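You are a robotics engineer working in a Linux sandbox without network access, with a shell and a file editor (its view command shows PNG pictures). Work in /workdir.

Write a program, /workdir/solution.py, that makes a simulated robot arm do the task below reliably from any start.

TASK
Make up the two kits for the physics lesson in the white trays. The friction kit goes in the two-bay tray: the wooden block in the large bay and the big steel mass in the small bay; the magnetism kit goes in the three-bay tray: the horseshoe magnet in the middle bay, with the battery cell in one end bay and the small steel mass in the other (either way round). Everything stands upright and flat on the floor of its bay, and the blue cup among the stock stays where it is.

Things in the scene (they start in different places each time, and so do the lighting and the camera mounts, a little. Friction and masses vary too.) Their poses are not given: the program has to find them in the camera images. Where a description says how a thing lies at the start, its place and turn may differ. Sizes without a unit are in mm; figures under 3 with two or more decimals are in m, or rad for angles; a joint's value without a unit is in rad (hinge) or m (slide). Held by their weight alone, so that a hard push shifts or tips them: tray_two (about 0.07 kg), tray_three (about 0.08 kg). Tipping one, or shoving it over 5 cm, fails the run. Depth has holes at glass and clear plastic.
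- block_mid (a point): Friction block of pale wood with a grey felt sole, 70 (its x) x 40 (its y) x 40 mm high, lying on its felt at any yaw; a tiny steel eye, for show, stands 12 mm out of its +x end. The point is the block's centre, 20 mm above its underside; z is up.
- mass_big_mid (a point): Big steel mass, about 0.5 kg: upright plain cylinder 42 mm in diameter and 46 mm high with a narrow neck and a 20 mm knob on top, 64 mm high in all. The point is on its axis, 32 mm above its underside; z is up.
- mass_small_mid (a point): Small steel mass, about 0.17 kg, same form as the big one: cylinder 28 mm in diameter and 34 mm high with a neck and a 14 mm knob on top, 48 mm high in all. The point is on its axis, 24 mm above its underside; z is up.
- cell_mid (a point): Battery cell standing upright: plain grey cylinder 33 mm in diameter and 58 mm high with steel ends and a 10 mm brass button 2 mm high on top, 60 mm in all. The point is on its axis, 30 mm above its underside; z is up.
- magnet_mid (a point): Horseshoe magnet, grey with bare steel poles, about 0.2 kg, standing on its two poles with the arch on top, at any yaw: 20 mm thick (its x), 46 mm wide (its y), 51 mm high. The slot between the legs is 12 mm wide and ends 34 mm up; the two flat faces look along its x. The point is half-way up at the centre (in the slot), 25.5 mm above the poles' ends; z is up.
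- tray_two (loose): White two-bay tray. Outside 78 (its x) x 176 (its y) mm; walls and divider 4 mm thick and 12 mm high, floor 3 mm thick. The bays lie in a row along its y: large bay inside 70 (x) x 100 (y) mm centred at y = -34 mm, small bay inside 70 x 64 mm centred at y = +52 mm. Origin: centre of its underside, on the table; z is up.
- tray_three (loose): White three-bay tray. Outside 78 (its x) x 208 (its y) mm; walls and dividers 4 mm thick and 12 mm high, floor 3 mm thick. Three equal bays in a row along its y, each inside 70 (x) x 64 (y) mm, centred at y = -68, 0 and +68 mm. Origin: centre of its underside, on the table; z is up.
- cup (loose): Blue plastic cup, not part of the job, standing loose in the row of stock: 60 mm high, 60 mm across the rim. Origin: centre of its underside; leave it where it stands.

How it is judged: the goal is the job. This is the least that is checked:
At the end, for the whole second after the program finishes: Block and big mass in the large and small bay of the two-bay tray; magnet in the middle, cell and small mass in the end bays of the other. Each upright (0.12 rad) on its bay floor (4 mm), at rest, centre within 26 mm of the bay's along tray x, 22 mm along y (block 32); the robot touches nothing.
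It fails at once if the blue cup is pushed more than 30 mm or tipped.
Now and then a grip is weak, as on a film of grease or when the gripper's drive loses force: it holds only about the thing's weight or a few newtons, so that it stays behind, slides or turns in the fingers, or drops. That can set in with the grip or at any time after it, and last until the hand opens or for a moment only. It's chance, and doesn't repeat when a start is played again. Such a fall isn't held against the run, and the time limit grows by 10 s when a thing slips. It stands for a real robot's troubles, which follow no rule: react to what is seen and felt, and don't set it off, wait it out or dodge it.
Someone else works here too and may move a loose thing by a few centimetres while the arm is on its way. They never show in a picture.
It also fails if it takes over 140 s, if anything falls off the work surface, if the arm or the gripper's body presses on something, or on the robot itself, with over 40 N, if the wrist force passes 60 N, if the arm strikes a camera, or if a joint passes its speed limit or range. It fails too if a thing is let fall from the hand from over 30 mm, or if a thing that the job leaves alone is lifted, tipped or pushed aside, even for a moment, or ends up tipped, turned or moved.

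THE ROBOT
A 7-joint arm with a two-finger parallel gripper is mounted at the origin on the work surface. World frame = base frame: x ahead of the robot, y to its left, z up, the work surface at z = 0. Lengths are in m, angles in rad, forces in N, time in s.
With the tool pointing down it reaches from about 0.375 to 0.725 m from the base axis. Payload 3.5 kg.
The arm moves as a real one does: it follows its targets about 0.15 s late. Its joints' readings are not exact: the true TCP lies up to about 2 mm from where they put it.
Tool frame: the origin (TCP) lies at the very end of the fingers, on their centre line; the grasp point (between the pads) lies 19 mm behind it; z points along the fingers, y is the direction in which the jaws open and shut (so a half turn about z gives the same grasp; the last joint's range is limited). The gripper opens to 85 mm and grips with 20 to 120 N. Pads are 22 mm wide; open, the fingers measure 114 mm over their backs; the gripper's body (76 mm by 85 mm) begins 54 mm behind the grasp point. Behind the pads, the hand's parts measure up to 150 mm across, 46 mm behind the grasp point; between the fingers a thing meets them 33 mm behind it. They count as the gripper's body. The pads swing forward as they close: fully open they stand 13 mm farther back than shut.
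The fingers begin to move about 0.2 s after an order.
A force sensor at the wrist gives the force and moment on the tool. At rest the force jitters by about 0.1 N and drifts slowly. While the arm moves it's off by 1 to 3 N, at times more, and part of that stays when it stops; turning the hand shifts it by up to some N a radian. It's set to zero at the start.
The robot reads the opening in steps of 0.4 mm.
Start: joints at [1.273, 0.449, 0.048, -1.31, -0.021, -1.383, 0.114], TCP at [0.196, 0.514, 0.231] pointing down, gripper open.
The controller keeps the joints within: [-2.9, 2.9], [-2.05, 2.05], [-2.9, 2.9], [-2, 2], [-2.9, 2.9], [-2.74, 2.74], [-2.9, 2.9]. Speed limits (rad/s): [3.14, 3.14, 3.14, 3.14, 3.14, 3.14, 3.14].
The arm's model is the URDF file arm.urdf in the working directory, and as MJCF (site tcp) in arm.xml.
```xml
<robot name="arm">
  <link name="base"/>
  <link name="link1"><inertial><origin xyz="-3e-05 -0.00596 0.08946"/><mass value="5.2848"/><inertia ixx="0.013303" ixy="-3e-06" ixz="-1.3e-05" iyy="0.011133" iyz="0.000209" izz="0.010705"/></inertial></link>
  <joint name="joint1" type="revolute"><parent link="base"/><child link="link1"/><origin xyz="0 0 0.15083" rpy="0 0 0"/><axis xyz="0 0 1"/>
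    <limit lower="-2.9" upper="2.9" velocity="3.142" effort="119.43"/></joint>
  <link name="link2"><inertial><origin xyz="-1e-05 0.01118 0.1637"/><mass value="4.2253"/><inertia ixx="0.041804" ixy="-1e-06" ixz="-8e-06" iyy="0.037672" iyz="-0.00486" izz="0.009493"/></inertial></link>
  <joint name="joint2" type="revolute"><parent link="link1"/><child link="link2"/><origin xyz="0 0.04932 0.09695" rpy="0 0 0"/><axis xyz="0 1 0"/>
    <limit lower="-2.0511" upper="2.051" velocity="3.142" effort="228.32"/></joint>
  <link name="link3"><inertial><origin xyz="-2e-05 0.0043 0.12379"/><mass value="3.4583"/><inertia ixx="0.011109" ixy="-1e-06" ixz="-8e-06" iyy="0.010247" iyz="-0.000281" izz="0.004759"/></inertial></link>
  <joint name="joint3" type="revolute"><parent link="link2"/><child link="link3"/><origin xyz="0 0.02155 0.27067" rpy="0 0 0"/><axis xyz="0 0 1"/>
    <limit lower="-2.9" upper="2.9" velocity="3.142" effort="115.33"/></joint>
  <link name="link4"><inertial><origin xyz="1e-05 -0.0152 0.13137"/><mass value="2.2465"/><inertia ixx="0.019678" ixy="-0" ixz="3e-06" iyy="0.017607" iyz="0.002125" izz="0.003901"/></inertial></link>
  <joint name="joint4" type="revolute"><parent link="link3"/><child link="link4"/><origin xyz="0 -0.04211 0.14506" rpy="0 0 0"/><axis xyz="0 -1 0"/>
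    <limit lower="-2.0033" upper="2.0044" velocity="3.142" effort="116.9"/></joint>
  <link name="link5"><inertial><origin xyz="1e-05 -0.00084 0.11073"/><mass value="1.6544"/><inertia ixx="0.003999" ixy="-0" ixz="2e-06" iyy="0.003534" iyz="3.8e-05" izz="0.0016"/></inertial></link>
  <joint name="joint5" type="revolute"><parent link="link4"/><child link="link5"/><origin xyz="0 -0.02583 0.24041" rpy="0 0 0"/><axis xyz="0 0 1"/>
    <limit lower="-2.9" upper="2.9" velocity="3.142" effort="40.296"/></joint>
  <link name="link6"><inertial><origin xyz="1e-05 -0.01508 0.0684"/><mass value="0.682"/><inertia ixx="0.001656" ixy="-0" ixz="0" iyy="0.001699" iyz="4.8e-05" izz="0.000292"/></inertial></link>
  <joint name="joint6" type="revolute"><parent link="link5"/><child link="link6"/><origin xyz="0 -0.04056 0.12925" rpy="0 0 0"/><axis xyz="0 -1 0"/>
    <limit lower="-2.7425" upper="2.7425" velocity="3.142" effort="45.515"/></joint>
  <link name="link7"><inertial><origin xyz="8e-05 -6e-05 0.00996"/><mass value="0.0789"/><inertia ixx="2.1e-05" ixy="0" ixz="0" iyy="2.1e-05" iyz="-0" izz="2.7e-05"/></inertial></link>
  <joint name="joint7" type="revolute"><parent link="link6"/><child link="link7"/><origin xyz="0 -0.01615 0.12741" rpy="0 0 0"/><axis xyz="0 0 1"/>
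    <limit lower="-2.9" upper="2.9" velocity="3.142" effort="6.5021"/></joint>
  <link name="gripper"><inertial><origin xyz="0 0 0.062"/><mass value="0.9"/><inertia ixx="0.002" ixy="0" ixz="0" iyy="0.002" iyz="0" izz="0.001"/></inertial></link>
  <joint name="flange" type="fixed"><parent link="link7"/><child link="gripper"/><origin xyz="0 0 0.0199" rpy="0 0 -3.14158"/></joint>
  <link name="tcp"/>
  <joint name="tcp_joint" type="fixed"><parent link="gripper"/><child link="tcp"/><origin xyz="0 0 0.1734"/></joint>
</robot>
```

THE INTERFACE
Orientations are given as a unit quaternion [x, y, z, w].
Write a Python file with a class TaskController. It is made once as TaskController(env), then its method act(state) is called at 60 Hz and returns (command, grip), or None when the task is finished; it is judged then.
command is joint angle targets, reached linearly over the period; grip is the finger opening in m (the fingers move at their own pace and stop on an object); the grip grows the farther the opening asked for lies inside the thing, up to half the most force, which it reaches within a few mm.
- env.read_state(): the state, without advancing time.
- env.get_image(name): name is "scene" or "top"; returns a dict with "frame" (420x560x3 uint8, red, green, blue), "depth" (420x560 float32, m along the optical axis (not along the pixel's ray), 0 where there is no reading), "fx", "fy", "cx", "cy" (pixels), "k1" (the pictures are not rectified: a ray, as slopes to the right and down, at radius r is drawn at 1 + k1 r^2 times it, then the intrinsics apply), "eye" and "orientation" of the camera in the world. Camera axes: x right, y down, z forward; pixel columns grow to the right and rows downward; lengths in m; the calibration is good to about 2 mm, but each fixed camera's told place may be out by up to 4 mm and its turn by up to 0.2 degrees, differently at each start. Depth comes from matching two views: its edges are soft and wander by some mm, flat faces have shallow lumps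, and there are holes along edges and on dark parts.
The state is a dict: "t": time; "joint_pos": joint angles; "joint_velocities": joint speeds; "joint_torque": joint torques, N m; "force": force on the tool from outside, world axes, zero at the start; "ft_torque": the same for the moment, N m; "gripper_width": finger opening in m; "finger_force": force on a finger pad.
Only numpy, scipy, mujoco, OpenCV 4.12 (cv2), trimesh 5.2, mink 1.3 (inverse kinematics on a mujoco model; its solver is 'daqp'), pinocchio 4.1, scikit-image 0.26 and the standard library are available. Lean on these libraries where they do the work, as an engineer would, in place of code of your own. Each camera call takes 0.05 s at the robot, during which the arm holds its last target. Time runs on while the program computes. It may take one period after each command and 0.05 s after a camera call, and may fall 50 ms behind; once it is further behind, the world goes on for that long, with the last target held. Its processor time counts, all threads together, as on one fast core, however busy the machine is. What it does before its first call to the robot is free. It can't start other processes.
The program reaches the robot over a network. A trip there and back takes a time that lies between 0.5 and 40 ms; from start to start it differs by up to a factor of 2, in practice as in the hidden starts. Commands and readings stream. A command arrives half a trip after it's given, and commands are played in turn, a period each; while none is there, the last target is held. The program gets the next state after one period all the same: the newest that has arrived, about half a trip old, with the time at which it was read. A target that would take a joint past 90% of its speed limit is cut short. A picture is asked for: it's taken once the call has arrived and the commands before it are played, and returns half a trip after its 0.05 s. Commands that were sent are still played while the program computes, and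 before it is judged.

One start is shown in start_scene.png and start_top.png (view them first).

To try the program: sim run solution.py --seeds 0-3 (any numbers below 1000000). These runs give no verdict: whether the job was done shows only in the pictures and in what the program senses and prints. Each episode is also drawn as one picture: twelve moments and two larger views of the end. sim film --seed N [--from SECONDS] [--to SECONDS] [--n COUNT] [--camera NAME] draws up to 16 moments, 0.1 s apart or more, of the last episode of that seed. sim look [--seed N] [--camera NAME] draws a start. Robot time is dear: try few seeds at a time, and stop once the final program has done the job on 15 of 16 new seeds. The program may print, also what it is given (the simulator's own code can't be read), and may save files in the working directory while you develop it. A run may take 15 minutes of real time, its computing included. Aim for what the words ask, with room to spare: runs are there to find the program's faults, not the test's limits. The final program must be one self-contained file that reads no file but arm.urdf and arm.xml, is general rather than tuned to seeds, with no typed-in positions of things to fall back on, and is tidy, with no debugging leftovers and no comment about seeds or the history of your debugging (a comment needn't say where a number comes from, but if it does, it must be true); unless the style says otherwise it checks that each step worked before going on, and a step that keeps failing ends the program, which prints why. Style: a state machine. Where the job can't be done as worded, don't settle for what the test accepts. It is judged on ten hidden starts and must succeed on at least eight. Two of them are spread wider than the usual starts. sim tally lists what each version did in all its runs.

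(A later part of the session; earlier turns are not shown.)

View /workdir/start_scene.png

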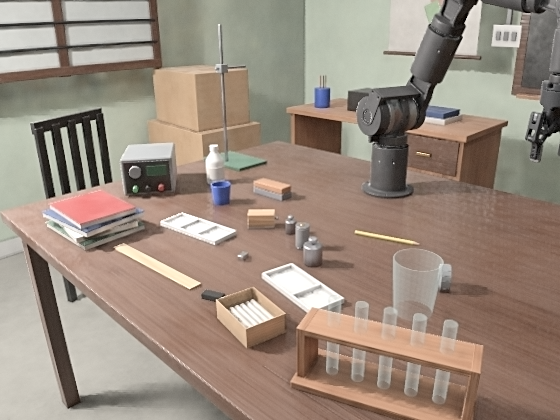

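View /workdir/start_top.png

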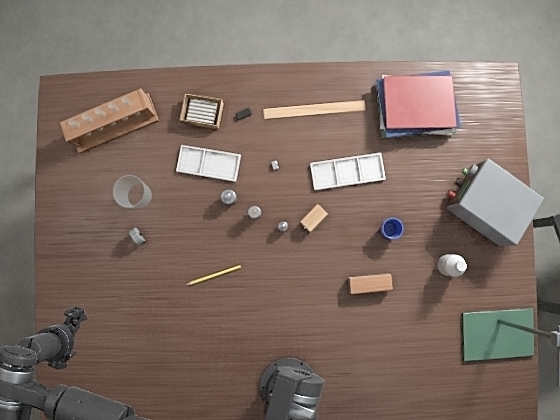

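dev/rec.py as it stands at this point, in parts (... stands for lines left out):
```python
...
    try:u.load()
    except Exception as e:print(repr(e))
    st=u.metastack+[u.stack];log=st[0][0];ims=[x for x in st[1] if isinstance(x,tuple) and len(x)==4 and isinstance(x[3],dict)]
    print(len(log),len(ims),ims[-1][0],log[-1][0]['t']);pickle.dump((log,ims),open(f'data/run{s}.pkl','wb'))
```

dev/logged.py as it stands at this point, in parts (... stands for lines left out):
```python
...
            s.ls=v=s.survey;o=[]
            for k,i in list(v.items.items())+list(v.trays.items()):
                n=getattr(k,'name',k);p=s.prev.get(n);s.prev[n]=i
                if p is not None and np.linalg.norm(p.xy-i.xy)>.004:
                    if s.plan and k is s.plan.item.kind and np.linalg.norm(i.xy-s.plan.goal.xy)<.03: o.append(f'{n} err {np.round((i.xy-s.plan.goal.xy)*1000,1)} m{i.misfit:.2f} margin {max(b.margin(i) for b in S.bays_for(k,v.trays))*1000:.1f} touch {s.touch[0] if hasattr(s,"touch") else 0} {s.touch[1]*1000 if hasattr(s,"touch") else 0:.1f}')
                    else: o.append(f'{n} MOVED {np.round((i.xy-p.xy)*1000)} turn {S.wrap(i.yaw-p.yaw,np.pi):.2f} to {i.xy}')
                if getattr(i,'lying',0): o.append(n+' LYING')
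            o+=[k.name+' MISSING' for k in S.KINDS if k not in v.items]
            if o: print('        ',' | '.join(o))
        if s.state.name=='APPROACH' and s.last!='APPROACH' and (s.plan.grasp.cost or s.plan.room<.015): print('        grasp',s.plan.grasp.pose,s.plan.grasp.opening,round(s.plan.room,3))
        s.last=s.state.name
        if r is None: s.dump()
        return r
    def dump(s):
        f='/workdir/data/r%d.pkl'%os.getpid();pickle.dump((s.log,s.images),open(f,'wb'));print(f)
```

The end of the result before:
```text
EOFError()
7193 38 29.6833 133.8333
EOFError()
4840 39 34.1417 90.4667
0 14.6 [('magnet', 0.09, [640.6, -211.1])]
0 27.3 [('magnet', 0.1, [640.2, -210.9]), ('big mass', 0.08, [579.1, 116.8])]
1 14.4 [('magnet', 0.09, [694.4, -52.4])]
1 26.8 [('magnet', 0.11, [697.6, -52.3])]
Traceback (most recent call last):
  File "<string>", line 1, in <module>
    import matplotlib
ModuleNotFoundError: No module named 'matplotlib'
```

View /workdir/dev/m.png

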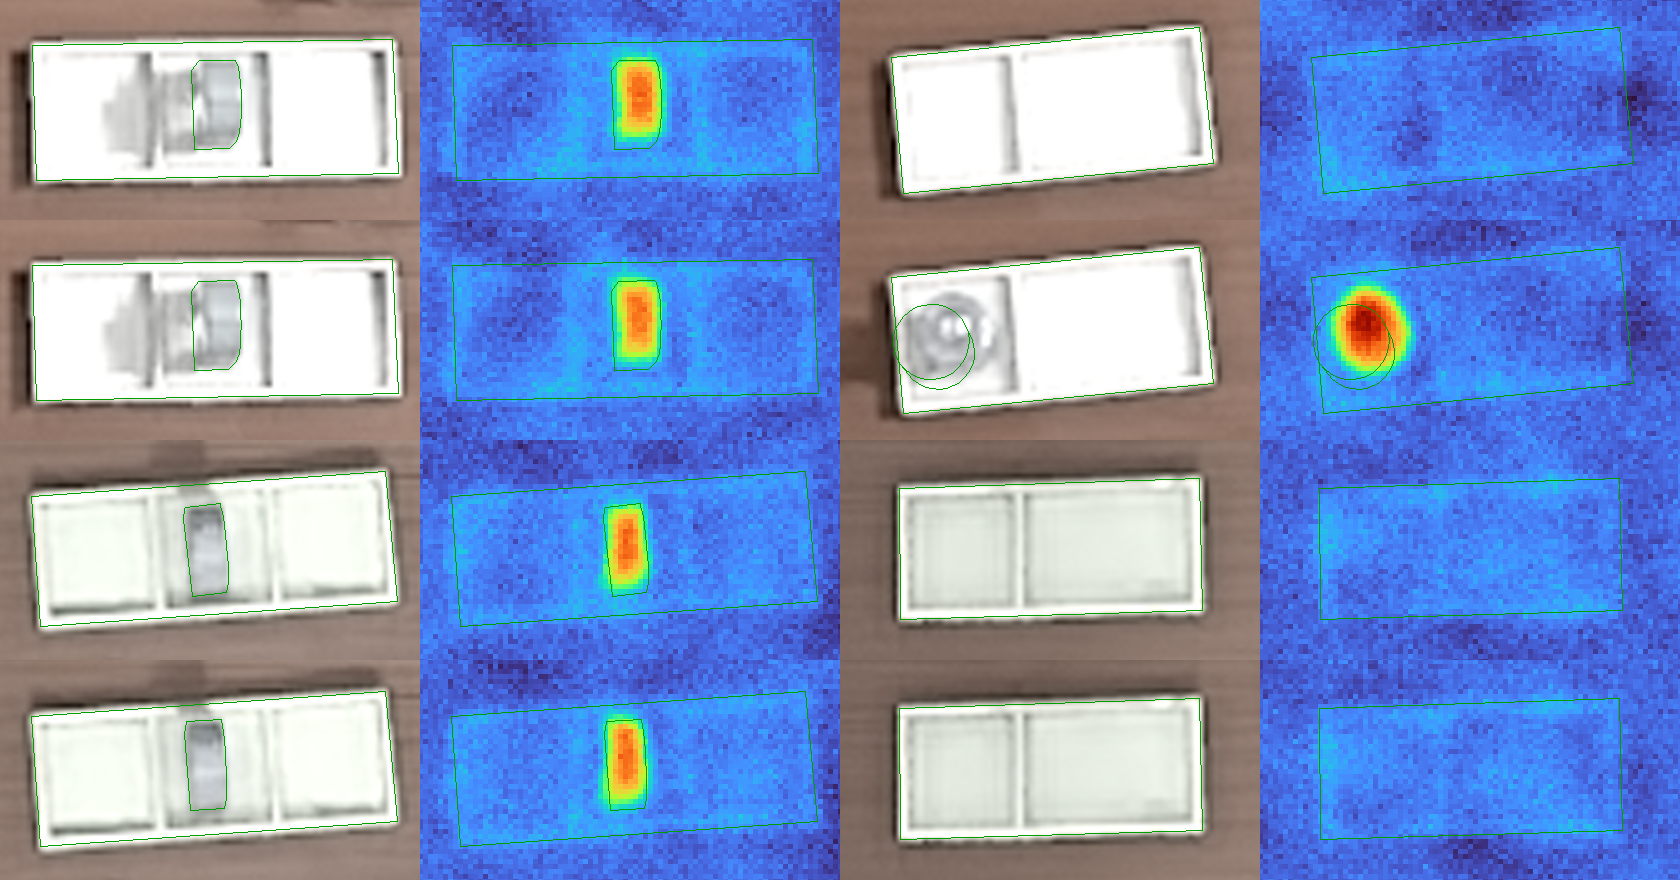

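```bash
cd /workdir; cat > dev/pl.py <<'E'
from t3 import *
def plot(s,t0,t1):
    log=pickle.load(open(f'data/run{s}.pkl','rb'))[0];K=Kinematics();L=[l for l in log if t0<=l[0]['t']<=t1]
    t=np.array([l[0]['t'] for l in L]);M=np.array([K.pose_at(l[0]['joint_pos']) for l in L]);C=np.array([l[2] for l in L])
    P=[('z mm',np.c_[M[:,2],C[:,2]]*1000),('err mm',np.clip((M-C)[:,:3]*1000,-4,4)),('force',np.array([l[0]['force'] for l in L])),('width',np.array([[l[0]['gripper_width'],l[4]] for l in L])*1000),('finger',np.array([[l[0]['finger_force']] for l in L]))]
    W,H=1700,200;out=[];X=((t-t0)/(t1-t0)*(W-70)+60).astype(int)
    for n,Y in P:
        A=np.full((H,W,3),255,np.uint8);lo,hi=Y.min(),Y.max()+1e-6
        for v in np.linspace(lo,hi,5):
            y=int(H-10-(v-lo)/(hi-lo)*(H-25));cv2.line(A,(60,y),(W,y),(225,)*3);cv2.putText(A,f'{v:.1f}',(0,y+4),0,.4,(0,0,0))
        for i in range(1,len(L)):
            if L[i][1]!=L[i-1][1]:
                cv2.line(A,(X[i],0),(X[i],H),(200,)*3)
                if n=='z mm':cv2.putText(A,f'{L[i][1][:4]}{t[i]:.1f}',(X[i],25+12*(i%5)),0,.35,(0,0,0))
        for c,col in zip(Y.T,((0,0,255),(0,150,0),(255,0,0))):cv2.polylines(A,[np.c_[X,H-10-(c-lo)/(hi-lo)*(H-25)].astype(np.int32)],False,col)
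        cv2.putText(A,n,(70,12),0,.5,(0,0,0));out.append(A)
    return np.vstack(out)
a=sys.argv[1:];cv2.imwrite('dev/m.png',np.vstack([plot(a[i],float(a[i+1]),float(a[i+2])) for i in range(0,len(a),3)]))
E
python dev/pl.py 1 0 40 1 66 91
```

View /workdir/dev/m.png

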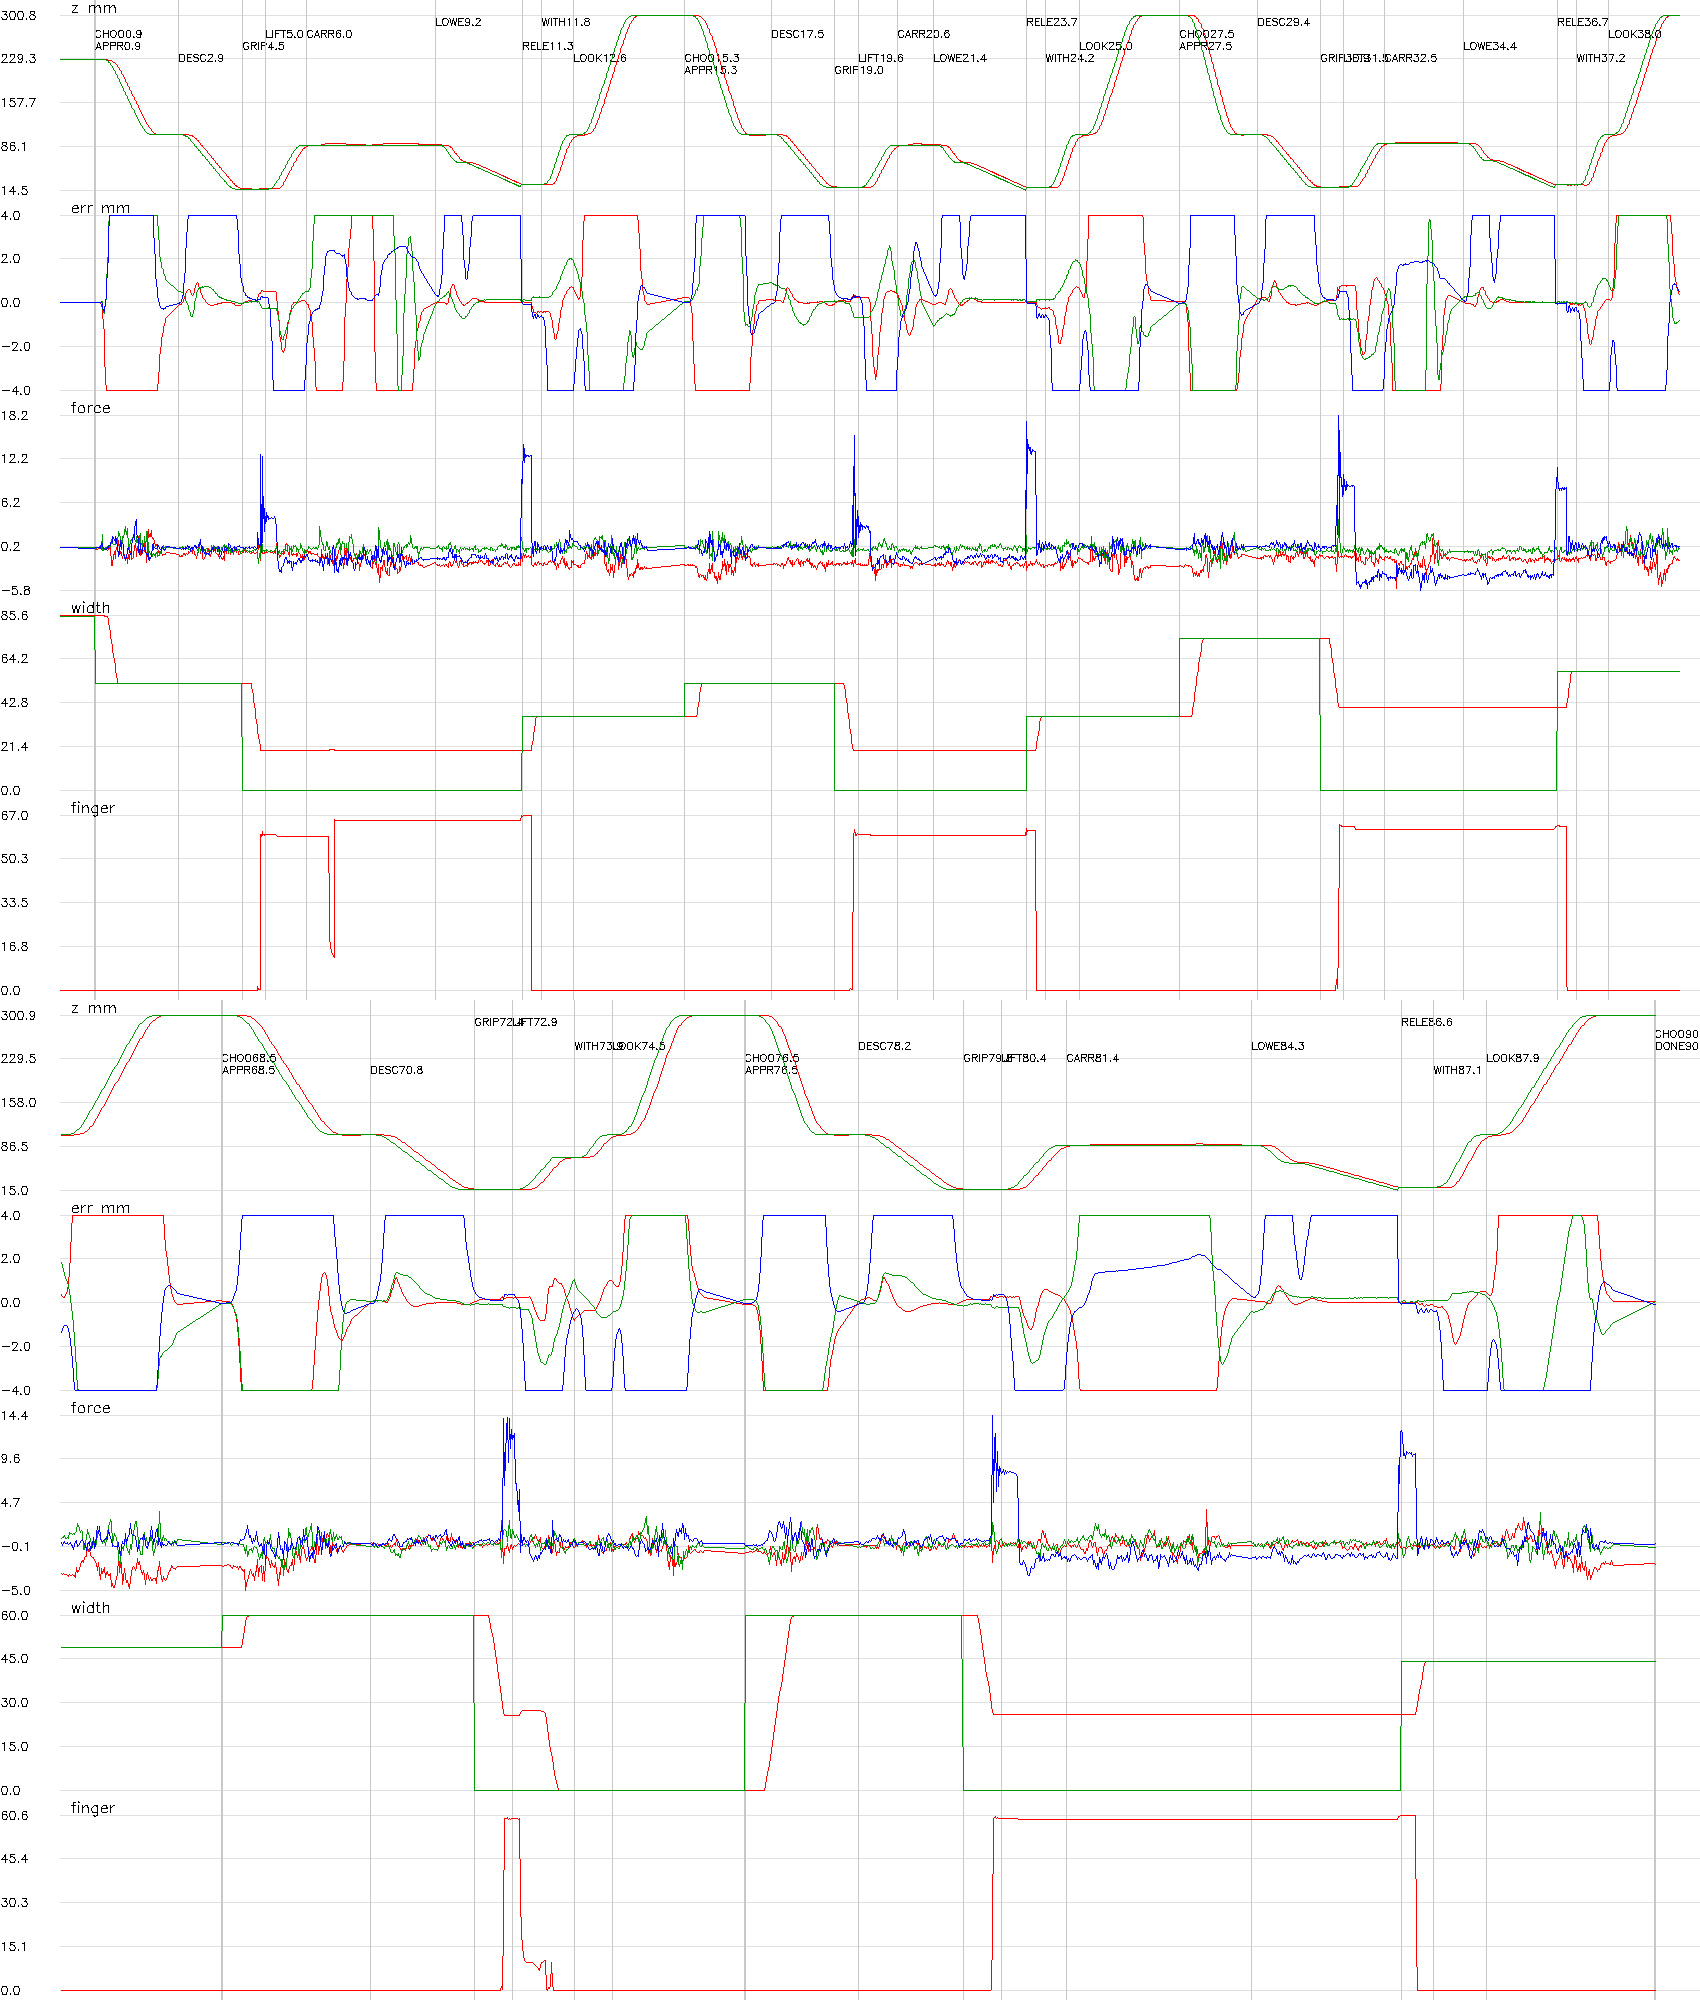

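```bash
cd /workdir; cat > dev/drop.py <<'E'
import mujoco,numpy as np
from scipy.spatial.transform import Rotation as R
G={'cell':'<geom type="cylinder" size=".0165 .029" pos="0 0 .029" mass=".14"/>','small':'<geom type="cylinder" size=".014 .017" pos="0 0 .017" mass=".155"/><geom type="cylinder" size=".007 .007" pos="0 0 .041" mass=".015"/>','big':'<geom type="cylinder" size=".021 .023" pos="0 0 .023" mass=".47"/><geom type="cylinder" size=".01 .009" pos="0 0 .055" mass=".04"/>','mag':'<geom type="box" size=".01 .023 .0255" pos="0 0 .0255" mass=".2"/>'}
rng=np.random.default_rng(0)
for n,g in G.items():
    m=mujoco.MjModel.from_xml_string(f'<mujoco><option timestep=".001" cone="elliptic" impratio="10"/><default><geom friction=".6" solref=".005 1"/></default><worldbody><geom type="plane" size="1 1 1"/><body><freejoint/>{g}</body></worldbody></mujoco>');d=mujoco.MjData(m)
    for h in(.072,.05,.03):
      o=[]
      for v in(.22,.14,.0):
        k=0
        for i in range(100):
            mujoco.mj_resetData(m,d);a=rng.uniform(0,6.3);d.qpos[2]=h-.02;d.qpos[3:]=R.from_rotvec([0,rng.normal()*.06,0]).as_quat(scalar_first=True) if n!='mag' else R.from_rotvec([rng.normal()*.06,rng.normal()*.01,0]).as_quat(scalar_first=True)
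            d.qvel[:]=[v*np.cos(a),v*np.sin(a),-.3,rng.normal()*.7,rng.normal()*.7,0];mujoco.mj_step(m,d,900);k+=d.xmat[1,8]<.7
        o.append(k)
      print(n,h,o)
E
python dev/drop.py
```

```text
cell 0.072 [np.int64(30), np.int64(23), np.int64(19)]
cell 0.05 [np.int64(27), np.int64(17), np.int64(0)]
cell 0.03 [np.int64(10), np.int64(7), np.int64(0)]
small 0.072 [np.int64(14), np.int64(19), np.int64(17)]
small 0.05 [np.int64(7), np.int64(6), np.int64(0)]
small 0.03 [np.int64(4), np.int64(1), np.int64(0)]
big 0.072 [np.int64(21), np.int64(6), np.int64(0)]
big 0.05 [np.int64(5), np.int64(0), np.int64(0)]
big 0.03 [np.int64(0), np.int64(0), np.int64(0)]
mag 0.072 [np.int64(10), np.int64(7), np.int64(7)]
mag 0.05 [np.int64(4), np.int64(1), np.int64(1)]
mag 0.03 [np.int64(1), np.int64(0), np.int64(0)]
```

```bash
cd /workdir; df -h . | tail -1; python - <<'E'
import pickle,numpy as np
for s in (0,1):
    log=pickle.load(open(f'data/run{s}.pkl','rb'))[0]
    for a,b in zip(log,log[1:]):
        if a[1]=='GRIP' and a[4]==0 and (b[1]!='GRIP' or b[4]>0): print(s,round(a[0]['t'],1),round(a[0]['gripper_width']*1000,1),round(a[0]['finger_force'],1),a[0]['force'].round(1))
s=open('solution.py').read()
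def rep(a,b):
    global s
    assert s.count(a)==1,(s.count(a),a)
    s=s.replace(a,b)
def between(a,b,new):
    global s
    i=s.index(a);j=s.index(b,i) if b else len(s)
    s=s[:i]+new+s[j:]
rep('''    for max_shift, count, turn_count in ((3.0, 11, 9), (0.5, 5, 7)):
''','''    shifted = np.zeros(2)
    for max_shift, count, turn_count in ((3.0, 11, 9), (0.5, 5, 7)):
''')
rep('''.mean(axis=1)
            if score.max() > best[0]:''','''.mean(axis=1)
            score *= 1 - 0.012 * ((shifted + shifts) ** 2).sum(axis=1)
            if score.max() > best[0]:''')
rep("        max_turn /= 5\n","        shifted, max_turn = shifted + shift, max_turn / 5\n")
rep('''def find_items(view, tensor, trays, left_at):
    """One blob for each kind, where one fits; left_at tells where the hand has left an item."""
''','''def mute_tray_rims(view, tensor, trays):
    """Weakens the trays' own edges, which would draw the outline of an item in a bay to them."""
    rims = np.zeros(tensor.shape[:2], np.uint8)
    cv2.polylines(rims, [np.rint(view.camera.project(t.rim())).astype(np.int32) for t in trays.values()], True, 1, 5)
    scale = np.minimum(100 / (tensor[..., 0] + tensor[..., 2] + 1), 1)
    return np.where(rims[..., None] > 0, tensor * scale[..., None], tensor)


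def find_items(view, tensor, trays, left_at):
    """One blob for each kind, where one fits; left_at tells where the hand has left an item."""
    tensor = mute_tray_rims(view, tensor, trays)
''')
between('def clutter_heights','class Obstacles','''def silhouette(camera, items, shape):
    mask = np.zeros(shape, np.uint8)
    for item in items:
        outline = hull(camera.project(item.to_world(np.vstack(item.kind.parts))))
        cv2.fillConvexPoly(mask, np.rint(outline).astype(np.int32), 1)
    return mask > 0


def clutter_heights(top, side, items, trays):
    """The height of everything but the items and the arm, in plan view."""
    rest = ~grow(despeckle(top.height > ARM_ABOVE), 6)
    rest &= ~grow(silhouette(top.camera, items.values(), rest.shape), 3)
    points = top.points[despeckle(top.smooth > 0.010) & top.valid & rest]
    points = points[(points[:, 0] > GRID_X[0]) & (np.abs(points[:, 1]) < GRID_Y[-1])]
    heights = glass_heights(top, side)
    np.maximum.at(heights, grid_index(points[:, :2]), points[:, 2])

    # Flat things hardly show in depth, but they are lighter than the work surface.
    green = top.colour[..., 1].astype(np.uint8)
    light = despeckle(rest & (green > 1.35 * cv2.medianBlur(green, 31)), 2)
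    flat = sample(light, grid_pixels(top.camera, TRAY_WALL / 2)) > 0.5
    for tray in trays.values():
        flat |= tray.covers(GRID)
    heights[flat & (heights < 0.018)] = TRAY_WALL

    cup = sample(despeckle(top.blue), grid_pixels(top.camera, CUP_HEIGHT)) > 0.5
    heights[cup] = np.maximum(heights[cup], CUP_HEIGHT)
    return cv2.morphologyEx(heights, cv2.MORPH_CLOSE, np.ones((3, 3), np.uint8))


''')
between('    def moved_near','    def tray_moved','''    def moved_near(self, view, name, spots, arm_above, taken):
        """Whether a new view shows that a thing near the spots has moved, other than those taken."""
        old = self.views[name]
        hidden = grow(despeckle((view.height > arm_above) | (old.height > arm_above), 2), 3)
        hidden |= grow(despeckle(~(view.valid & old.valid), 2), 1)
        hidden |= grow(silhouette(view.camera, taken, hidden.shape), 6)
        changed = despeckle(~hidden & (np.abs(view.smooth - old.smooth) > 0.016))
        higher = np.where((view.smooth > old.smooth)[..., None], view.points, old.points)[changed][:, :2]
        near = np.linalg.norm(higher[:, None] - np.array(spots), axis=2).min(axis=1) < 0.13
        self.dbg = near.sum()  #DBG
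        return near.sum() > 20

''')
rep("CARRY_HEIGHT = 0.072    # of the underside, which then passes over all the stock","CARRY_HEIGHT = 0.045    # of the underside, where the way is clear: a short fall seldom topples an item")
rep('''    return (stretch > 0.385) & (stretch < 0.765) & (np.abs(pose[..., 3] - azimuth(wrist)) < 2.2)''','''    twist = np.abs(pose[..., 3] - azimuth(wrist)) + 0.6 * np.abs(pose[..., 4])
    return (stretch > 0.385) & (stretch < 0.765) & (twist < 2.2)''')
between('@dataclass\nclass Grasp','def standing_grasps','''@dataclass
class Grasp:
    pose: np.ndarray
    opening: float
    width: float        # of the item between the jaws
    hold: tuple         # (ahead, up, pitch): the hand on the item, as that is to be set down
    item_turn: float    # the item's yaw then, less the hand's
    cost: float
    leaves_lying: bool = False
    room: float = 0.0

    def over(self, xy, floor, yaw):
        """The hand's pose that sets the item down at a place."""
        ahead, up, pitch = self.hold
        return np.array([xy[0] + ahead * np.cos(yaw), xy[1] + ahead * np.sin(yaw), floor + up, yaw, pitch, 0.0])

    def item_under(self, kind, pose, floor):
        """The item as it would be left if the hand went straight down from a pose."""
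        xy = pose[:2] - self.hold[0] * turn_z(pose[3])[:2, 0]
        return Item(kind, xy, pose[3] + self.item_turn, floor, self.leaves_lying)


''')
between('def lying_grasps','def room_at','''def lying_grasps(item):
    """Leaning half-way towards the item's top, so that a quarter turn about the jaws stands it up.

    Failing that, straight down, to lay it somewhere where that can be done.
    """
    kind, facing = item.kind, azimuth(item.xy)
    width = kind.length if kind is MAGNET else kind.width
    for gap, side in itertools.product((0.032, 0.018), (1, -1)):
        turn = 0.0 if side > 0 else np.pi
        yaw, cost = facing + wrap(item.yaw + turn - facing), 0.2 * (0.032 - gap)
        up, tips = 0.023, 0.011
        xy = item.xy + (up - kind.height / 2) * turn_z(item.yaw)[:2, 0]
        if not item.floor:
            yield Grasp(np.array([*xy, tips, yaw, side * np.pi / 4, 0.0]), width + gap, width,
                        (side * (kind.width / 2 - tips), up, -side * np.pi / 4), 0.0, cost)
        for tips in (0.006, 0.015):
            hold = (side * (up - kind.height / 2), tips - item.floor, 0.0)
            yield Grasp(np.array([*xy, tips, yaw, 0.0, 0.0]), width + gap, width, hold, turn,
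                        cost + 0.015 + 0.3 * tips, leaves_lying=True)


''')
between('@dataclass\nclass Plan','# ---------------------------------------------------------------- paths','''@dataclass
class Placing:
    item: Item          # as it is to be left
    pose: np.ndarray
    bay: Bay = None     # None on the bare work surface
    room: float = AMPLE_ROOM
    merit: float = 0.0


@dataclass
class Plan:
    item: Item
    grasp: Grasp
    goal: Placing
    obstacles: Obstacles

    def room(self):
        return min(self.grasp.room, self.goal.room)

    def merit(self):
        return self.room() + 0.2 * (self.grasp.room + self.goal.room) + self.goal.merit - self.grasp.cost


def bay_placings(kind, grasp, bay, obstacles):
    """The ways to stand the item in the bay, given how it is held."""
    step = np.pi / 8 if kind.jaw_turn is None else np.pi / 2
    yaws = wrap(bay.tray.yaw, step) + np.arange(-np.pi * 1.5, np.pi * 1.5, step)
    poses = [grasp.over(bay.centre(), TRAY_FLOOR, yaw) for yaw in yaws]
    for pose, room in zip(poses, room_at(obstacles, poses, grasp.width + RELEASE_GAP)):
        if room >= LEAST_ROOM:
            item = grasp.item_under(kind, pose, TRAY_FLOOR)
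            margin = bay.margin(item)
            if margin > 0.006:
                turning = abs(pose[3] - grasp.pose[3]) + 0.5 * abs(pose[3] - azimuth(pose))
                yield Placing(item, pose, bay, room, min(margin, 0.012) - 0.001 * turning)


def bare_radius(obstacles, xy):
    """How far a place is from anything on the work surface."""
    return obstacles.distance[1][grid_index(xy)]


def spare_placing(kind, grasp, obstacles, pose):
    """A way to set the item down on bare work surface near a pose, with room all round; or None."""
    places = GRID[::3, ::3].reshape(-1, 2)
    places = places[(np.abs(np.linalg.norm(places, axis=1) - 0.54) < 0.11) & (np.abs(azimuth(places)) < 0.8)]
    spare = np.minimum(bare_radius(obstacles, places) - kind.length / 2, 0.055)
    cost = np.linalg.norm(places - pose[:2], axis=1) - 8 * spare
    for xy in places[spare > 0.015][np.argsort(cost[spare > 0.015])][:150]:
        if grasp.leaves_lying:      # square to the line from the base, the arm can lean either way
            yaws = sorted(azimuth(xy) + np.array([-0.5, 0.5]) * np.pi, key=lambda yaw: abs(yaw - pose[3]))
        else:
            yaws = pose[3] + np.array([0, -0.4, 0.4, -0.8, 0.8, -1.2, 1.2])
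        poses = [grasp.over(xy, 0.0, yaw) for yaw in yaws]
        for goal, room in zip(poses, room_at(obstacles, poses, grasp.width + RELEASE_GAP)):
            if room >= AMPLE_ROOM or (room > -1 and grasp.hold[1] < 0.014 and
                                      bare_radius(obstacles, xy) > grasp.width / 2 + 0.04):
                return Placing(grasp.item_under(kind, goal, 0.0), goal)
    return None


def best_grasps(grasps, obstacles, count):
    """The best few grasps, for each way of holding, that leave room for the hand."""
    grasps, holds = list(grasps), collections.defaultdict(list)
    for opening in {grasp.opening for grasp in grasps}:
        alike = [grasp for grasp in grasps if grasp.opening == opening]
        for grasp, room in zip(alike, room_at(obstacles, [g.pose for g in alike], opening)):
            grasp.room = room
    for grasp in sorted(grasps, key=lambda g: g.cost - g.room):
        if grasp.room >= LEAST_ROOM:
            holds[grasp.hold].append(grasp)
    return [grasp for alike in holds.values() for grasp in alike[:count]]


def plan_item(item, bays, obstacles):
    """The best grasp and placing for an item, or None. One that lies is not yet taken to a bay."""
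    kind, plans = item.kind, []
    if item.lying:
        for grasp in best_grasps(lying_grasps(item), obstacles, 1):
            goal = spare_placing(kind, grasp, obstacles, grasp.pose)
            if goal:
                return Plan(item, grasp, goal, obstacles)
        return None
    for tight, count in ((False, 16), (True, 3)):
        for grasp, bay in itertools.product(best_grasps(standing_grasps(item, tight), obstacles, count), bays):
            plans += [Plan(item, grasp, goal, obstacles) for goal in bay_placings(kind, grasp, bay, obstacles)]
        if any(plan.room() > 0.015 for plan in plans):
            break
    return max(plans, key=Plan.merit, default=None)


''')
rep('''            if room >= AMPLE_ROOM or (room > -1 and grasp.hold[1] < 0.014 and
                                      bare_radius(obstacles, xy) > grasp.width / 2 + 0.04):
''','''            if room >= AMPLE_ROOM:
''')
rep('''def clear_height(obstacles, poses, points, lowest):''','''def clear_height(obstacles, poses, points, lowest, room=AMPLE_ROOM):''')
rep("from_tool(raised, points)).min() >= AMPLE_ROOM:","from_tool(raised, points)).min() >= room:")
rep("((0.006, 0.04, 3), (0.024, 0.08, 12), (CARRY_HEIGHT, 0.12, 30))","((0.007, 0.05, 3), (0.025, 0.10, 20), (ITEM_TOP, 0.13, 30))")
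between('# ---------------------------------------------------------------- the state machine',None,'''# ---------------------------------------------------------------- the state machine

class State(enum.Enum):
    LOOK = enum.auto()
    CHOOSE = enum.auto()
    APPROACH = enum.auto()
    DESCEND = enum.auto()
    GRIP = enum.auto()
    LIFT = enum.auto()
    CARRY = enum.auto()
    DIVERT = enum.auto()
    LOWER = enum.auto()
    RELEASE = enum.auto()
    WITHDRAW = enum.auto()
    DONE = enum.auto()
    FAILED = enum.auto()


class Stop(enum.Enum):
    """Why a move ended early."""
    PUSH = enum.auto()
    WEAK = enum.auto()
    LOST = enum.auto()


class TaskController:
    """Each state is the generator of its name: it yields once a period and returns the next state."""
    MAX_TRIES = 5
    FIRM_GRIP = 35.0

    def __init__(self, env):
        self.env = env
        self.kinematics = Kinematics()
        self.sensed = env.read_state()
        self.kinematics.commanded.update(np.array(self.sensed["joint_pos"]))
        self.joints = self.kinematics.commanded.q
        self.pose = self.kinematics.pose_at(self.joints)
        self.opening = MAX_OPENING
        self.forces = collections.deque([self.sensed["force"]], maxlen=6)
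        self.grip_forces = collections.deque([0.0], maxlen=3)
        self.weakened = False   # the grip has been weak since the fingers closed
        self.cameras = {}
        self.survey = self.plan = None
        self.trays = {}
        self.left_at = {}       # kind: where the hand last had it
        self.seated = set()     # kinds that were felt to meet their bay's floor
        self.setbacks = collections.Counter()
        self.state = State.LOOK
        self.machine = self.run()

    def act(self, state):
        self.sensed = state
        self.forces.append(state["force"])
        self.grip_forces.append(state["finger_force"])
        self.weakened |= state["finger_force"] < self.FIRM_GRIP
        if next(self.machine, State.DONE) is State.DONE:
            return None
        return self.joints, self.opening

    def run(self):
        while self.state not in (State.DONE, State.FAILED):
            self.state = yield from getattr(self, self.state.name.lower())()

    def say(self, text):
        print(f"{self.sensed['t']:6.1f} s  {text}")

    def setback(self, why, then):
        self.say(why)
        self.setbacks[why] += 1
        return then

    def gives_up(self):
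        for why, count in self.setbacks.items():
            if count >= self.MAX_TRIES:
                self.say(f"giving up after {count} tries: {why}")
                return True
        return False

    # ---- sensing

    def force(self, count=2):
        return np.mean(list(self.forces)[-count:], axis=0)

    def measured_pose(self):
        pose = self.kinematics.pose_at(self.sensed["joint_pos"])
        pose[3] = self.pose[3] + wrap(pose[3] - self.pose[3])
        return pose

    def take_view(self, name, count):
        images = [self.env.get_image(name) for _ in range(count)]
        if name not in self.cameras:
            self.cameras[name] = Camera(images[0])
        return View(self.cameras[name], images)

    def watch_loss(self):
        return Stop.LOST if self.sensed["gripper_width"] < 0.008 or max(self.grip_forces) < 0.5 else None

    def watch_grip(self):
        """A weak grip ends a carry as soon as there is room below to set the item down."""
        if self.weakened and not self.watch_loss() and self.placing_below():
            return Stop.WEAK
        return self.watch_loss()

    def placing_below(self):
        plan, grasp = self.plan, self.plan.grasp
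        pose = with_height(self.pose, grasp.hold[1])
        item = grasp.item_under(plan.item.kind, pose, 0.0)
        if (abs(pose[4] - grasp.hold[2]) < 0.05 and bare_radius(plan.obstacles, item.xy) > item.kind.length / 2 + 0.012
                and room_at(plan.obstacles, [pose], grasp.opening)[0] > 0.008):
            return Placing(item, pose)
        return None

    def scene_changed(self, spots, holding):
        """Whether things near the spots, or the tray aimed for, have moved since the look."""
        plan, taken = self.plan, []
        if holding:
            taken = [plan.item, plan.grasp.item_under(plan.item.kind, self.pose, self.pose[2] - plan.grasp.hold[1])]
        for name in ("scene", "top"):
            view = self.take_view(name, 2)
            if self.survey.moved_near(view, name, spots, min(ITEM_TOP, self.pose[2] - 0.005), taken):
                return True
            if plan.goal.bay and self.survey.tray_moved(view, name, plan.goal.bay.tray):
                return True
        return False

    def in_place(self, kind):
        item = self.survey.items.get(kind)
        return (kind in self.seated and item is not None and not item.lying
                and any(bay.margin(item) > -0.004 for bay in bays_for(kind, self.trays)))

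    # ---- moving

    def command(self, pose):
        self.pose = pose
        self.joints = self.kinematics.step_to(pose)

    def settle(self):
        for _ in range(round(0.6 / DT)):
            yield
            if np.abs(self.sensed["joint_velocities"]).max() < 0.02:
                return

    def follow(self, poses, speed, max_force=25.0, watch=lambda: None, ramp=0.35):
        """Moves along poses. Returns None at their end, or the reason for stopping short."""
        rest = self.force(6)
        for pose in timed([self.pose, *poses], speed, 1.6, ramp):
            if np.linalg.norm(self.force() - rest) > max_force:
                self.command(self.measured_pose())
                yield from self.settle()
                return Stop.PUSH
            stop = watch()
            if stop:
                yield from self.settle()
                return stop
            self.command(pose)
            yield
        return None

    def go_to_height(self, z, speed, **guards):
        return (yield from self.follow([with_height(self.pose, z)], speed, **guards))

    def travel(self, end):
        """Takes the empty hand to a pose, over whatever is in the way."""
        poses = swing(self.pose, end)
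        z = clear_height(self.survey.obstacles(), poses, hand_points(MAX_OPENING), HOVER_HEIGHT)
        poses[:, 2] = np.maximum(poses[:, 2], z)
        stop = None
        if z > self.pose[2] + 0.005:
            stop = yield from self.go_to_height(z, 0.3)
        stop = stop or (yield from self.follow(poses, 0.5, ramp=0.5))
        if z > end[2] + 0.005:
            stop = stop or (yield from self.go_to_height(end[2], 0.2, max_force=10.0))
        yield from self.settle()
        return stop

    def move_fingers(self, opening):
        self.opening = opening
        widths = collections.deque(maxlen=8)
        for tick in range(round(1.8 / DT)):
            yield
            if tick * DT > 0.3:
                widths.append(self.sensed["gripper_width"])
            if len(widths) == widths.maxlen and np.ptp(widths) < 0.0005:
                return

    # ---- the states

    def look(self):
        """Draws the hand back from under the camera and finds everything."""
        if self.gives_up():
            return State.FAILED
        if self.survey is not None:
            angle = np.clip(azimuth(self.pose), -0.6, 0.6) + 0.15 * ((self.setbacks.total() + 1) % 3 - 1)
            if (yield from self.travel(np.array([0.27 * np.cos(angle), 0.27 * np.sin(angle), 0.30, angle, 0, 0]))):
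                return self.setback("the hand met something on its way", State.WITHDRAW)
        views = {"top": self.take_view("top", 4), "scene": self.take_view("scene", 2)}
        self.survey = Survey.make(views, self.trays, self.left_at)
        if not self.survey.trays:
            return self.setback("the trays are not to be seen", State.LOOK)
        self.trays = self.survey.trays
        yield
        return State.CHOOSE

    def choose(self):
        """Picks the next item, leaving cramped ones until their neighbours are gone."""
        to_do = [kind for kind in KINDS if not self.in_place(kind)]
        if not to_do:
            self.say("both kits are made up")
            return State.DONE
        items, plans = self.survey.items, []
        for item in (items[kind] for kind in to_do if kind in items):
            obstacles = self.survey.obstacles(but=item.kind)
            bays = [bay for bay in bays_for(item.kind, self.trays) if bay.is_free(obstacles)]
            bays.sort(key=lambda bay: np.linalg.norm(bay.centre() - item.xy))
            plan = plan_item(item, bays, obstacles)
            if plan:
                plans.append(plan)
                if plan.room() > 0.015 and plan.grasp.cost < 0.004:
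                    break
        yield
        if not plans:
            names = ", ".join(kind.name + ("" if kind in items else " (not seen)") for kind in to_do)
            return self.setback(f"no way to fetch and place: {names}", State.LOOK)
        self.plan = max(plans, key=lambda plan: plan.room() - plan.grasp.cost)
        self.seated.discard(self.plan.item.kind)
        self.say(f"fetching the {self.name}" + (", which has fallen over" if self.plan.item.lying else ""))
        return State.APPROACH

    @property
    def name(self):
        return self.plan.item.kind.name

    def approach(self):
        plan = self.plan
        self.opening = plan.grasp.opening
        z = clear_height(plan.obstacles, plan.grasp.pose[None], hand_points(MAX_OPENING), HOVER_HEIGHT)
        if (yield from self.travel(with_height(plan.grasp.pose, z))):
            return self.setback("the hand met something on its way", State.WITHDRAW)
        if self.scene_changed(np.linspace(plan.item.xy, plan.goal.item.xy, 8), holding=False):
            return self.setback(f"things moved before the {self.name} was reached", State.LOOK)
        yield
        return State.DESCEND

    def descend(self):
        if (yield from self.go_to_height(self.plan.grasp.pose[2], 0.08, max_force=7.0)):
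            return self.setback(f"the fingers met something at the {self.name}", State.WITHDRAW)
        yield from self.settle()
        return State.GRIP

    def grip(self):
        plan = self.plan
        yield from self.move_fingers(0.0)
        width = self.sensed["gripper_width"]
        fits = -0.0045 < width - plan.grasp.width < (0.012 if plan.item.kind is BLOCK else 0.004)
        if fits and self.sensed["finger_force"] >= self.FIRM_GRIP:
            self.left_at[plan.item.kind] = plan.item.xy
            self.weakened = False
            return State.LIFT
        yield from self.move_fingers(plan.grasp.opening)
        if fits:
            why = f"the grip on the {self.name} is weak"
            return self.setback(why, State.GRIP if self.setbacks[why] + 1 < self.MAX_TRIES else State.WITHDRAW)
        for kind in KINDS:
            if kind.jaw_turn is None and -0.003 < width - kind.width < 0.0:
                self.left_at[kind] = plan.item.xy
        return self.setback(f"the grip did not fit the {self.name}", State.WITHDRAW)

    def lift(self):
        plan = self.plan
        stop = yield from self.go_to_height(CARRY_HEIGHT + plan.grasp.hold[1], 0.10,
                                            watch=lambda: self.watch_loss() or (self.weakened and Stop.WEAK))
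        if stop is Stop.LOST:
            return self.lost()
        if stop:
            plan.goal = Placing(plan.item, plan.grasp.pose)
            why = "began to slip" if stop is Stop.WEAK else "caught on something"
            return self.setback(f"the {self.name} {why} as it was lifted", State.LOWER)
        return State.CARRY

    def lost(self):
        self.left_at[self.plan.item.kind] = self.measured_pose()[:2]
        return self.setback(f"the {self.name} slipped out", State.WITHDRAW)

    def carry(self):
        plan, grasp = self.plan, self.plan.grasp
        route = carry_route(plan.obstacles, with_height(self.pose, 0), with_height(plan.goal.pose, 0))
        held = (plan.item.to_world(np.vstack(plan.item.kind.parts)) - grasp.pose[:3]) @ hand_rotation(grasp.pose)
        z = clear_height(plan.obstacles, route, np.vstack([hand_points(grasp.width), held]),
                         CARRY_HEIGHT + grasp.hold[1], room=0.012)
        route[:, 2] = z = max(z, self.pose[2])
        self.dbg_z = z - grasp.hold[1]  #DBG
        stop = None
        if z > self.pose[2] + 0.003:
            stop = yield from self.go_to_height(z, 0.10, watch=self.watch_grip)
        stop = stop or (yield from self.follow(route, 0.18, max_force=12.0, watch=self.watch_grip, ramp=0.45))
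        if stop is Stop.WEAK:
            plan.goal = self.placing_below()
            return self.setback(f"the {self.name} began to slip as it was carried", State.LOWER)
        yield from self.settle()
        if stop is Stop.LOST or self.watch_loss():
            return self.lost()
        if stop:
            return self.setback(f"the {self.name} met something on its way", State.DIVERT)
        if plan.goal.bay and not self.weakened:
            if self.scene_changed([plan.goal.item.xy], holding=True):
                return self.setback(f"things moved while the {self.name} was carried", State.DIVERT)
            yield
        return State.LOWER

    def divert(self):
        """Gives up on the goal and takes the item to bare work surface, so that the hand is free to look."""
        plan = self.plan
        if self.gives_up():
            return State.FAILED
        yield from self.go_to_height(max(self.pose[2], CARRY_HEIGHT + plan.grasp.hold[1]), 0.10, max_force=np.inf)
        plan.goal = (spare_placing(plan.item.kind, plan.grasp, plan.obstacles, self.pose)
                     or Placing(plan.item, plan.grasp.pose))
        return State.CARRY

    def lower(self):
        """Goes down until the item is felt to meet what is below."""
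        goal, kind = self.plan.goal, self.plan.item.kind
        floor_z, stop = goal.pose[2], None
        slow_z = floor_z + (0.035 if self.weakened else 0.016)
        if self.pose[2] > slow_z:
            stop = yield from self.go_to_height(slow_z, 0.08, max_force=7.0, watch=self.watch_loss, ramp=0.25)
        stop = stop or (yield from self.go_to_height(floor_z - 0.006, 0.03, max_force=5.0, watch=self.watch_loss, ramp=0.15))
        if stop is Stop.LOST:
            return self.lost()
        self.left_at[kind] = goal.item.xy
        self.touch = (stop, self.pose[2] - floor_z)  #DBG
        if goal.bay and self.pose[2] > floor_z + 0.005:
            return self.setback(f"the {self.name} touched down early", State.RELEASE if self.weakened else State.DIVERT)
        if goal.bay:
            self.seated.add(kind)
        return State.RELEASE

    def release(self):
        yield from self.move_fingers(self.plan.grasp.width + RELEASE_GAP)
        return State.WITHDRAW

    def withdraw(self):
        yield from self.go_to_height(max(self.pose[2] + 0.01, HOVER_HEIGHT), 0.2, max_force=np.inf)
        return State.LOOK
''')
rep('''    def margin(self, item):''','''    def is_free(self, obstacles):
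        return obstacles.clearance(self.tray.to_world(rectangle(0.030, self.length - 0.034, 0.027) + [0, self.y, 0])) > 0.01

    def margin(self, item):''')
rep("KINDS = (BLOCK, BIG_MASS, SMALL_MASS, CELL, MAGNET)\nORDER = (MAGNET, BIG_MASS, BLOCK, CELL, SMALL_MASS)","KINDS = (MAGNET, BIG_MASS, BLOCK, CELL, SMALL_MASS)")
rep('''        items = find_items(views["top"], tensor, trays, left_at)
''','''        items = find_items(views["top"], tensor, trays, left_at)
        cell = items.get(CELL)
        if cell and cell.lying and CELL in left_at:
            # Its ends look alike from above, but it falls with its top away from where it stood.
            if turn_z(cell.yaw)[:2, 0] @ (cell.xy - left_at[CELL]) < 0:
                cell.yaw += np.pi
''')
rep('''        self.left_at[kind] = goal.item.xy
''','''        self.left_at[kind] = goal.item.to_world([[0, 0, 0]])[0, :2]
''')
rep('''            self.left_at[plan.item.kind] = plan.item.xy
            self.weakened''','''            self.weakened''')
rep('''        self.left_at = {}       # kind: where the hand last had it''','''        self.left_at = {}       # kind: where the hand left its underside''')
rep("np.linalg.norm(item.xy - left_at[kind]) < 0.012","np.linalg.norm(item.to_world([[0, 0, 0]])[0, :2] - left_at[kind]) < 0.012")
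rep('''                turning = abs(pose[3] - grasp.pose[3]) + 0.5 * abs(pose[3] - azimuth(pose))
                yield Placing(item, pose, bay, room, min(margin, 0.012) - 0.001 * turning)''','''                turning = abs(pose[3] - grasp.pose[3]) + 0.5 * abs(pose[3] - azimuth(pose))
                way = np.linalg.norm(pose[:2] - grasp.pose[:2])
                yield Placing(item, pose, bay, room, min(margin, 0.012) - 0.001 * turning - 0.02 * way)''')
rep("            bays.sort(key=lambda bay: np.linalg.norm(bay.centre() - item.xy))\n","")
open('solution.py','w').write(s)

s=open('dev/logged.py').read()
s=s.replace("s.plan.goal.xy","s.plan.goal.item.xy").replace("s.plan.room<","s.plan.room()<").replace("round(s.plan.room,3)","round(s.plan.room(),3)")
s=s.replace("np.linalg.norm(p.xy-i.xy)>.004","np.linalg.norm(p.xy-i.xy)>.006").replace("touch {s.touch[0] if hasattr(s,\"touch\") else 0} ","carry {getattr(s,\"dbg_z\",0)*1000:.0f} touch ")
s=s[:s.index("    def dump")]+'''    def dump(s):
        f='/workdir/data/r%d'%os.getpid();os.mkdir(f);pickle.dump(s.log,open(f+'/log','wb'))
        for i in range(0,len(s.images),30):pickle.dump(s.images[i:i+30],open(f+'/im%03d'%i,'wb'))
        print(f+' pkl')
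'''
open('dev/logged.py','w').write(s)
s=open('dev/go.sh').read().replace('{print "mv "$1" data/run"s".pkl"}','{print "rm -rf data/run"s"; mv "$1" data/run"s}');open('dev/go.sh','w').write(s)
s=open('dev/t3.py').read()
between('def load','def looks','''def load(s,im=True):
    import glob
    if not os.path.isdir(f'data/run{s}'): return pickle.load(open(f'data/run{s}.pkl','rb'))
    return pickle.load(open(f'data/run{s}/log','rb')),im and sum((pickle.load(open(f,'rb')) for f in sorted(glob.glob(f'data/run{s}/im*'))),[])
''');open('dev/t3.py','w').write(s)
s=open('dev/pl.py').read().replace("pickle.load(open(f'data/run{s}.pkl','rb'))[0]","load(s,False)[0]");open('dev/pl.py','w').write(s)
s=open('dev/t2.py').read().replace("p.room*","p.room()*");s=s[:s.index("K=Kin")];open('dev/t2.py','w').write(s)
E
export OMP_NUM_THREADS=1 OPENBLAS_NUM_THREADS=1; python dev/t2.py; python dev/t3.py 0 1
```

```text
/dev/vda        252G  2.8G   79G   4% /
0 5.9 19.2 59.1 [ 1.3 -0.6  2.5]
0 19.6 40.1 63.1 [ 2.7  0.6 13.4]
0 32.0 40.1 61.6 [ 2.1 -5.3  9.4]
0 44.2 39.1 63.0 [ 1.4 -3.5  9. ]
0 58.3 19.5 59.2 [ 2.  -1.8  3.4]
0 71.2 19.2 59.8 [ 2.6 -2.4  2.8]
0 83.4 39.1 61.2 [ 0.  -4.5  9.6]
0 96.2 44.0 56.7 [-0.6 -6.2  7. ]
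0 104.5 44.7 56.3 [-0.8 -6.3  9.3]
0 113.0 45.4 55.9 [-1.3 -5.9  9.7]
0 121.4 46.5 55.3 [-1.7 -5.9  9.1]
0 129.8 48.3 59.3 [-3.1 -5.8  9.3]
1 5.0 19.2 59.4 [-0.7 -0.4  5.5]
1 19.6 19.2 59.8 [-2.3 -0.2  5.1]
1 31.5 40.1 62.8 [-1.3  0.2 10. ]
1 44.5 39.1 60.8 [-2.3  0.2  9.5]
1 59.5 31.9 60.0 [-3.   1.4  8.2]
1 72.9 25.6 59.3 [ 0.1  0.7 12.8]
1 80.4 25.9 59.5 [0.  0.5 8.7]
0 0.69 0.09 mag 0.15/0.40 20 | big 0.12/0.30 20 | blo 0.16/0.40 20 | cel 0.12/0.27 20 | sma 0.10/0.38 20
1 0.63 0.14 mag 0.13/0.40 20 | big 0.16/0.36 20 | blo 0.16/0.40 20 [0. 0.] 0.018 -0.015 | cel 0.12/0.29 20 | sma 0.10/0.40 20
2 0.61 0.07 mag 0.14/0.38 20 | big 0.13/0.38 20 | blo 0.17/0.40 20 | cel 0.14/0.24 20 | sma 0.15/0.40 20
3 0.61 0.07 mag 0.11/0.37 20 | big 0.14/0.40 20 | blo 0.17/0.40 20 | cel 0.14/0.26 20 | sma 0.16/0.40 20
4 0.66 0.06 mag 0.10/0.37 20 | big 0.09/0.40 20 | blo 0.16/0.40 20 | cel 0.17/0.27 20 | sma 0.08/0.38 20
5 0.95 0.07 mag 0.13/0.29 20 | big 0.11/0.34 20 | blo 0.13/0.40 20 | cel 0.15/0.33 20 | sma 0.10/0.40 20
6 0.67 0.08 mag 0.12/0.35 20 | big 0.12/0.35 20 | blo 0.13/0.40 5 | cel 0.10/0.27 20 | sma 0.12/0.40 20
7 0.71 0.09 mag 0.13/0.40 20 | big 0.12/0.38 20 | blo 0.15/0.40 10 | cel 0.08/0.23 20 | sma 0.10/0.36 20
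8 0.73 0.08 mag 0.09/0.38 20 | big 0.09/0.39 20 | blo 0.17/0.40 20 | cel 0.14/0.26 20 | sma 0.08/0.40 20
9 0.94 0.06 mag 0.08/0.37 20 | big 0.14/0.32 20 | blo 0.15/0.40 20 | cel 0.11/0.25 20 | sma 0.12/0.38 20
10 0.70 0.14 mag 0.11/0.33 20 | big 0.10/0.40 20 | blo 0.14/0.40 20 [0. 0.] 0.032 0.015 | cel 0.19/0.29 20 | sma 0.10/0.36 20
11 0.73 0.09 mag 0.17/0.40 20 | big 0.11/0.38 20 | blo 0.17/0.40 20 | cel 0.12/0.31 20 | sma 0.09/0.40 20 [-0.2  0. ] 0.032 0.002
12 0.57 0.06 mag 0.15/0.34 16 [0.2 0. ] 0.018 -0.002 | big 0.15/0.29 20 | blo 0.14/0.40 20 | cel 0.11/0.24 20 | sma 0.20/0.40 20
13 0.71 0.09 mag 0.13/0.32 20 | big 0.10/0.36 20 | blo 0.19/0.40 20 | cel 0.09/0.35 20 | sma 0.10/0.40 20
14 0.76 0.10 mag 0.08/0.40 20 | big 0.09/0.34 20 | blo 0.20/0.40 20 | cel 0.14/0.31 20 | sma 0.09/0.39 20
15 0.70 0.14 mag 0.09/0.39 20 [0.2 0. ] 0.018 -0.002 | big 0.10/0.40 20 | blo 0.14/0.40 20 | cel 0.15/0.33 20 | sma 0.12/0.40 20
16 0.93 0.10 mag 0.07/0.33 20 | big 0.12/0.33 20 | blo 0.16/0.40 20 | cel 0.09/0.30 19 [-0.4  0. ] 0.032 0.005 | sma 0.21/0.40 20
17 0.89 0.13 mag 0.14/0.40 20 | big 0.17/0.38 20 | blo 0.15/0.40 20 | cel 0.12/0.18 20 | sma 0.13/0.40 20
18 1.00 0.07 mag 0.09/0.31 20 | big 0.10/0.40 20 | blo 0.17/0.40 20 | cel 0.11/0.31 20 | sma 0.10/0.40 20
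19 0.74 0.10 mag 0.15/0.40 20 | big 0.08/0.40 20 | blo 0.18/0.40 20 | cel 0.15/0.31 20 | sma 0.08/0.30 20
20 0.71 0.07 mag 0.09/0.37 20 | big 0.13/0.37 20 | blo 0.16/0.40 20 | cel 0.11/0.38 20 | sma 0.10/0.39 20
21 0.70 0.11 mag 0.14/0.40 16 [0.2 0. ] 0.018 -0.002 | big 0.09/0.37 20 | blo 0.19/0.40 18 [-0.4  0. ] 0.032 -0.010 | cel 0.12/0.34 20 | sma 0.15/0.38 20
0 14.6 [('magnet', 0.09, [640.5, -210.9])]
0 27.3 [('magnet', 0.1, [640.2, -210.6]), ('big mass', 0.1, [586.2, 104.1])]
1 14.4 [('magnet', 0.11, [694.1, -52.3])]
1 26.8 [('magnet', 0.12, [696.2, -52.1])]
```

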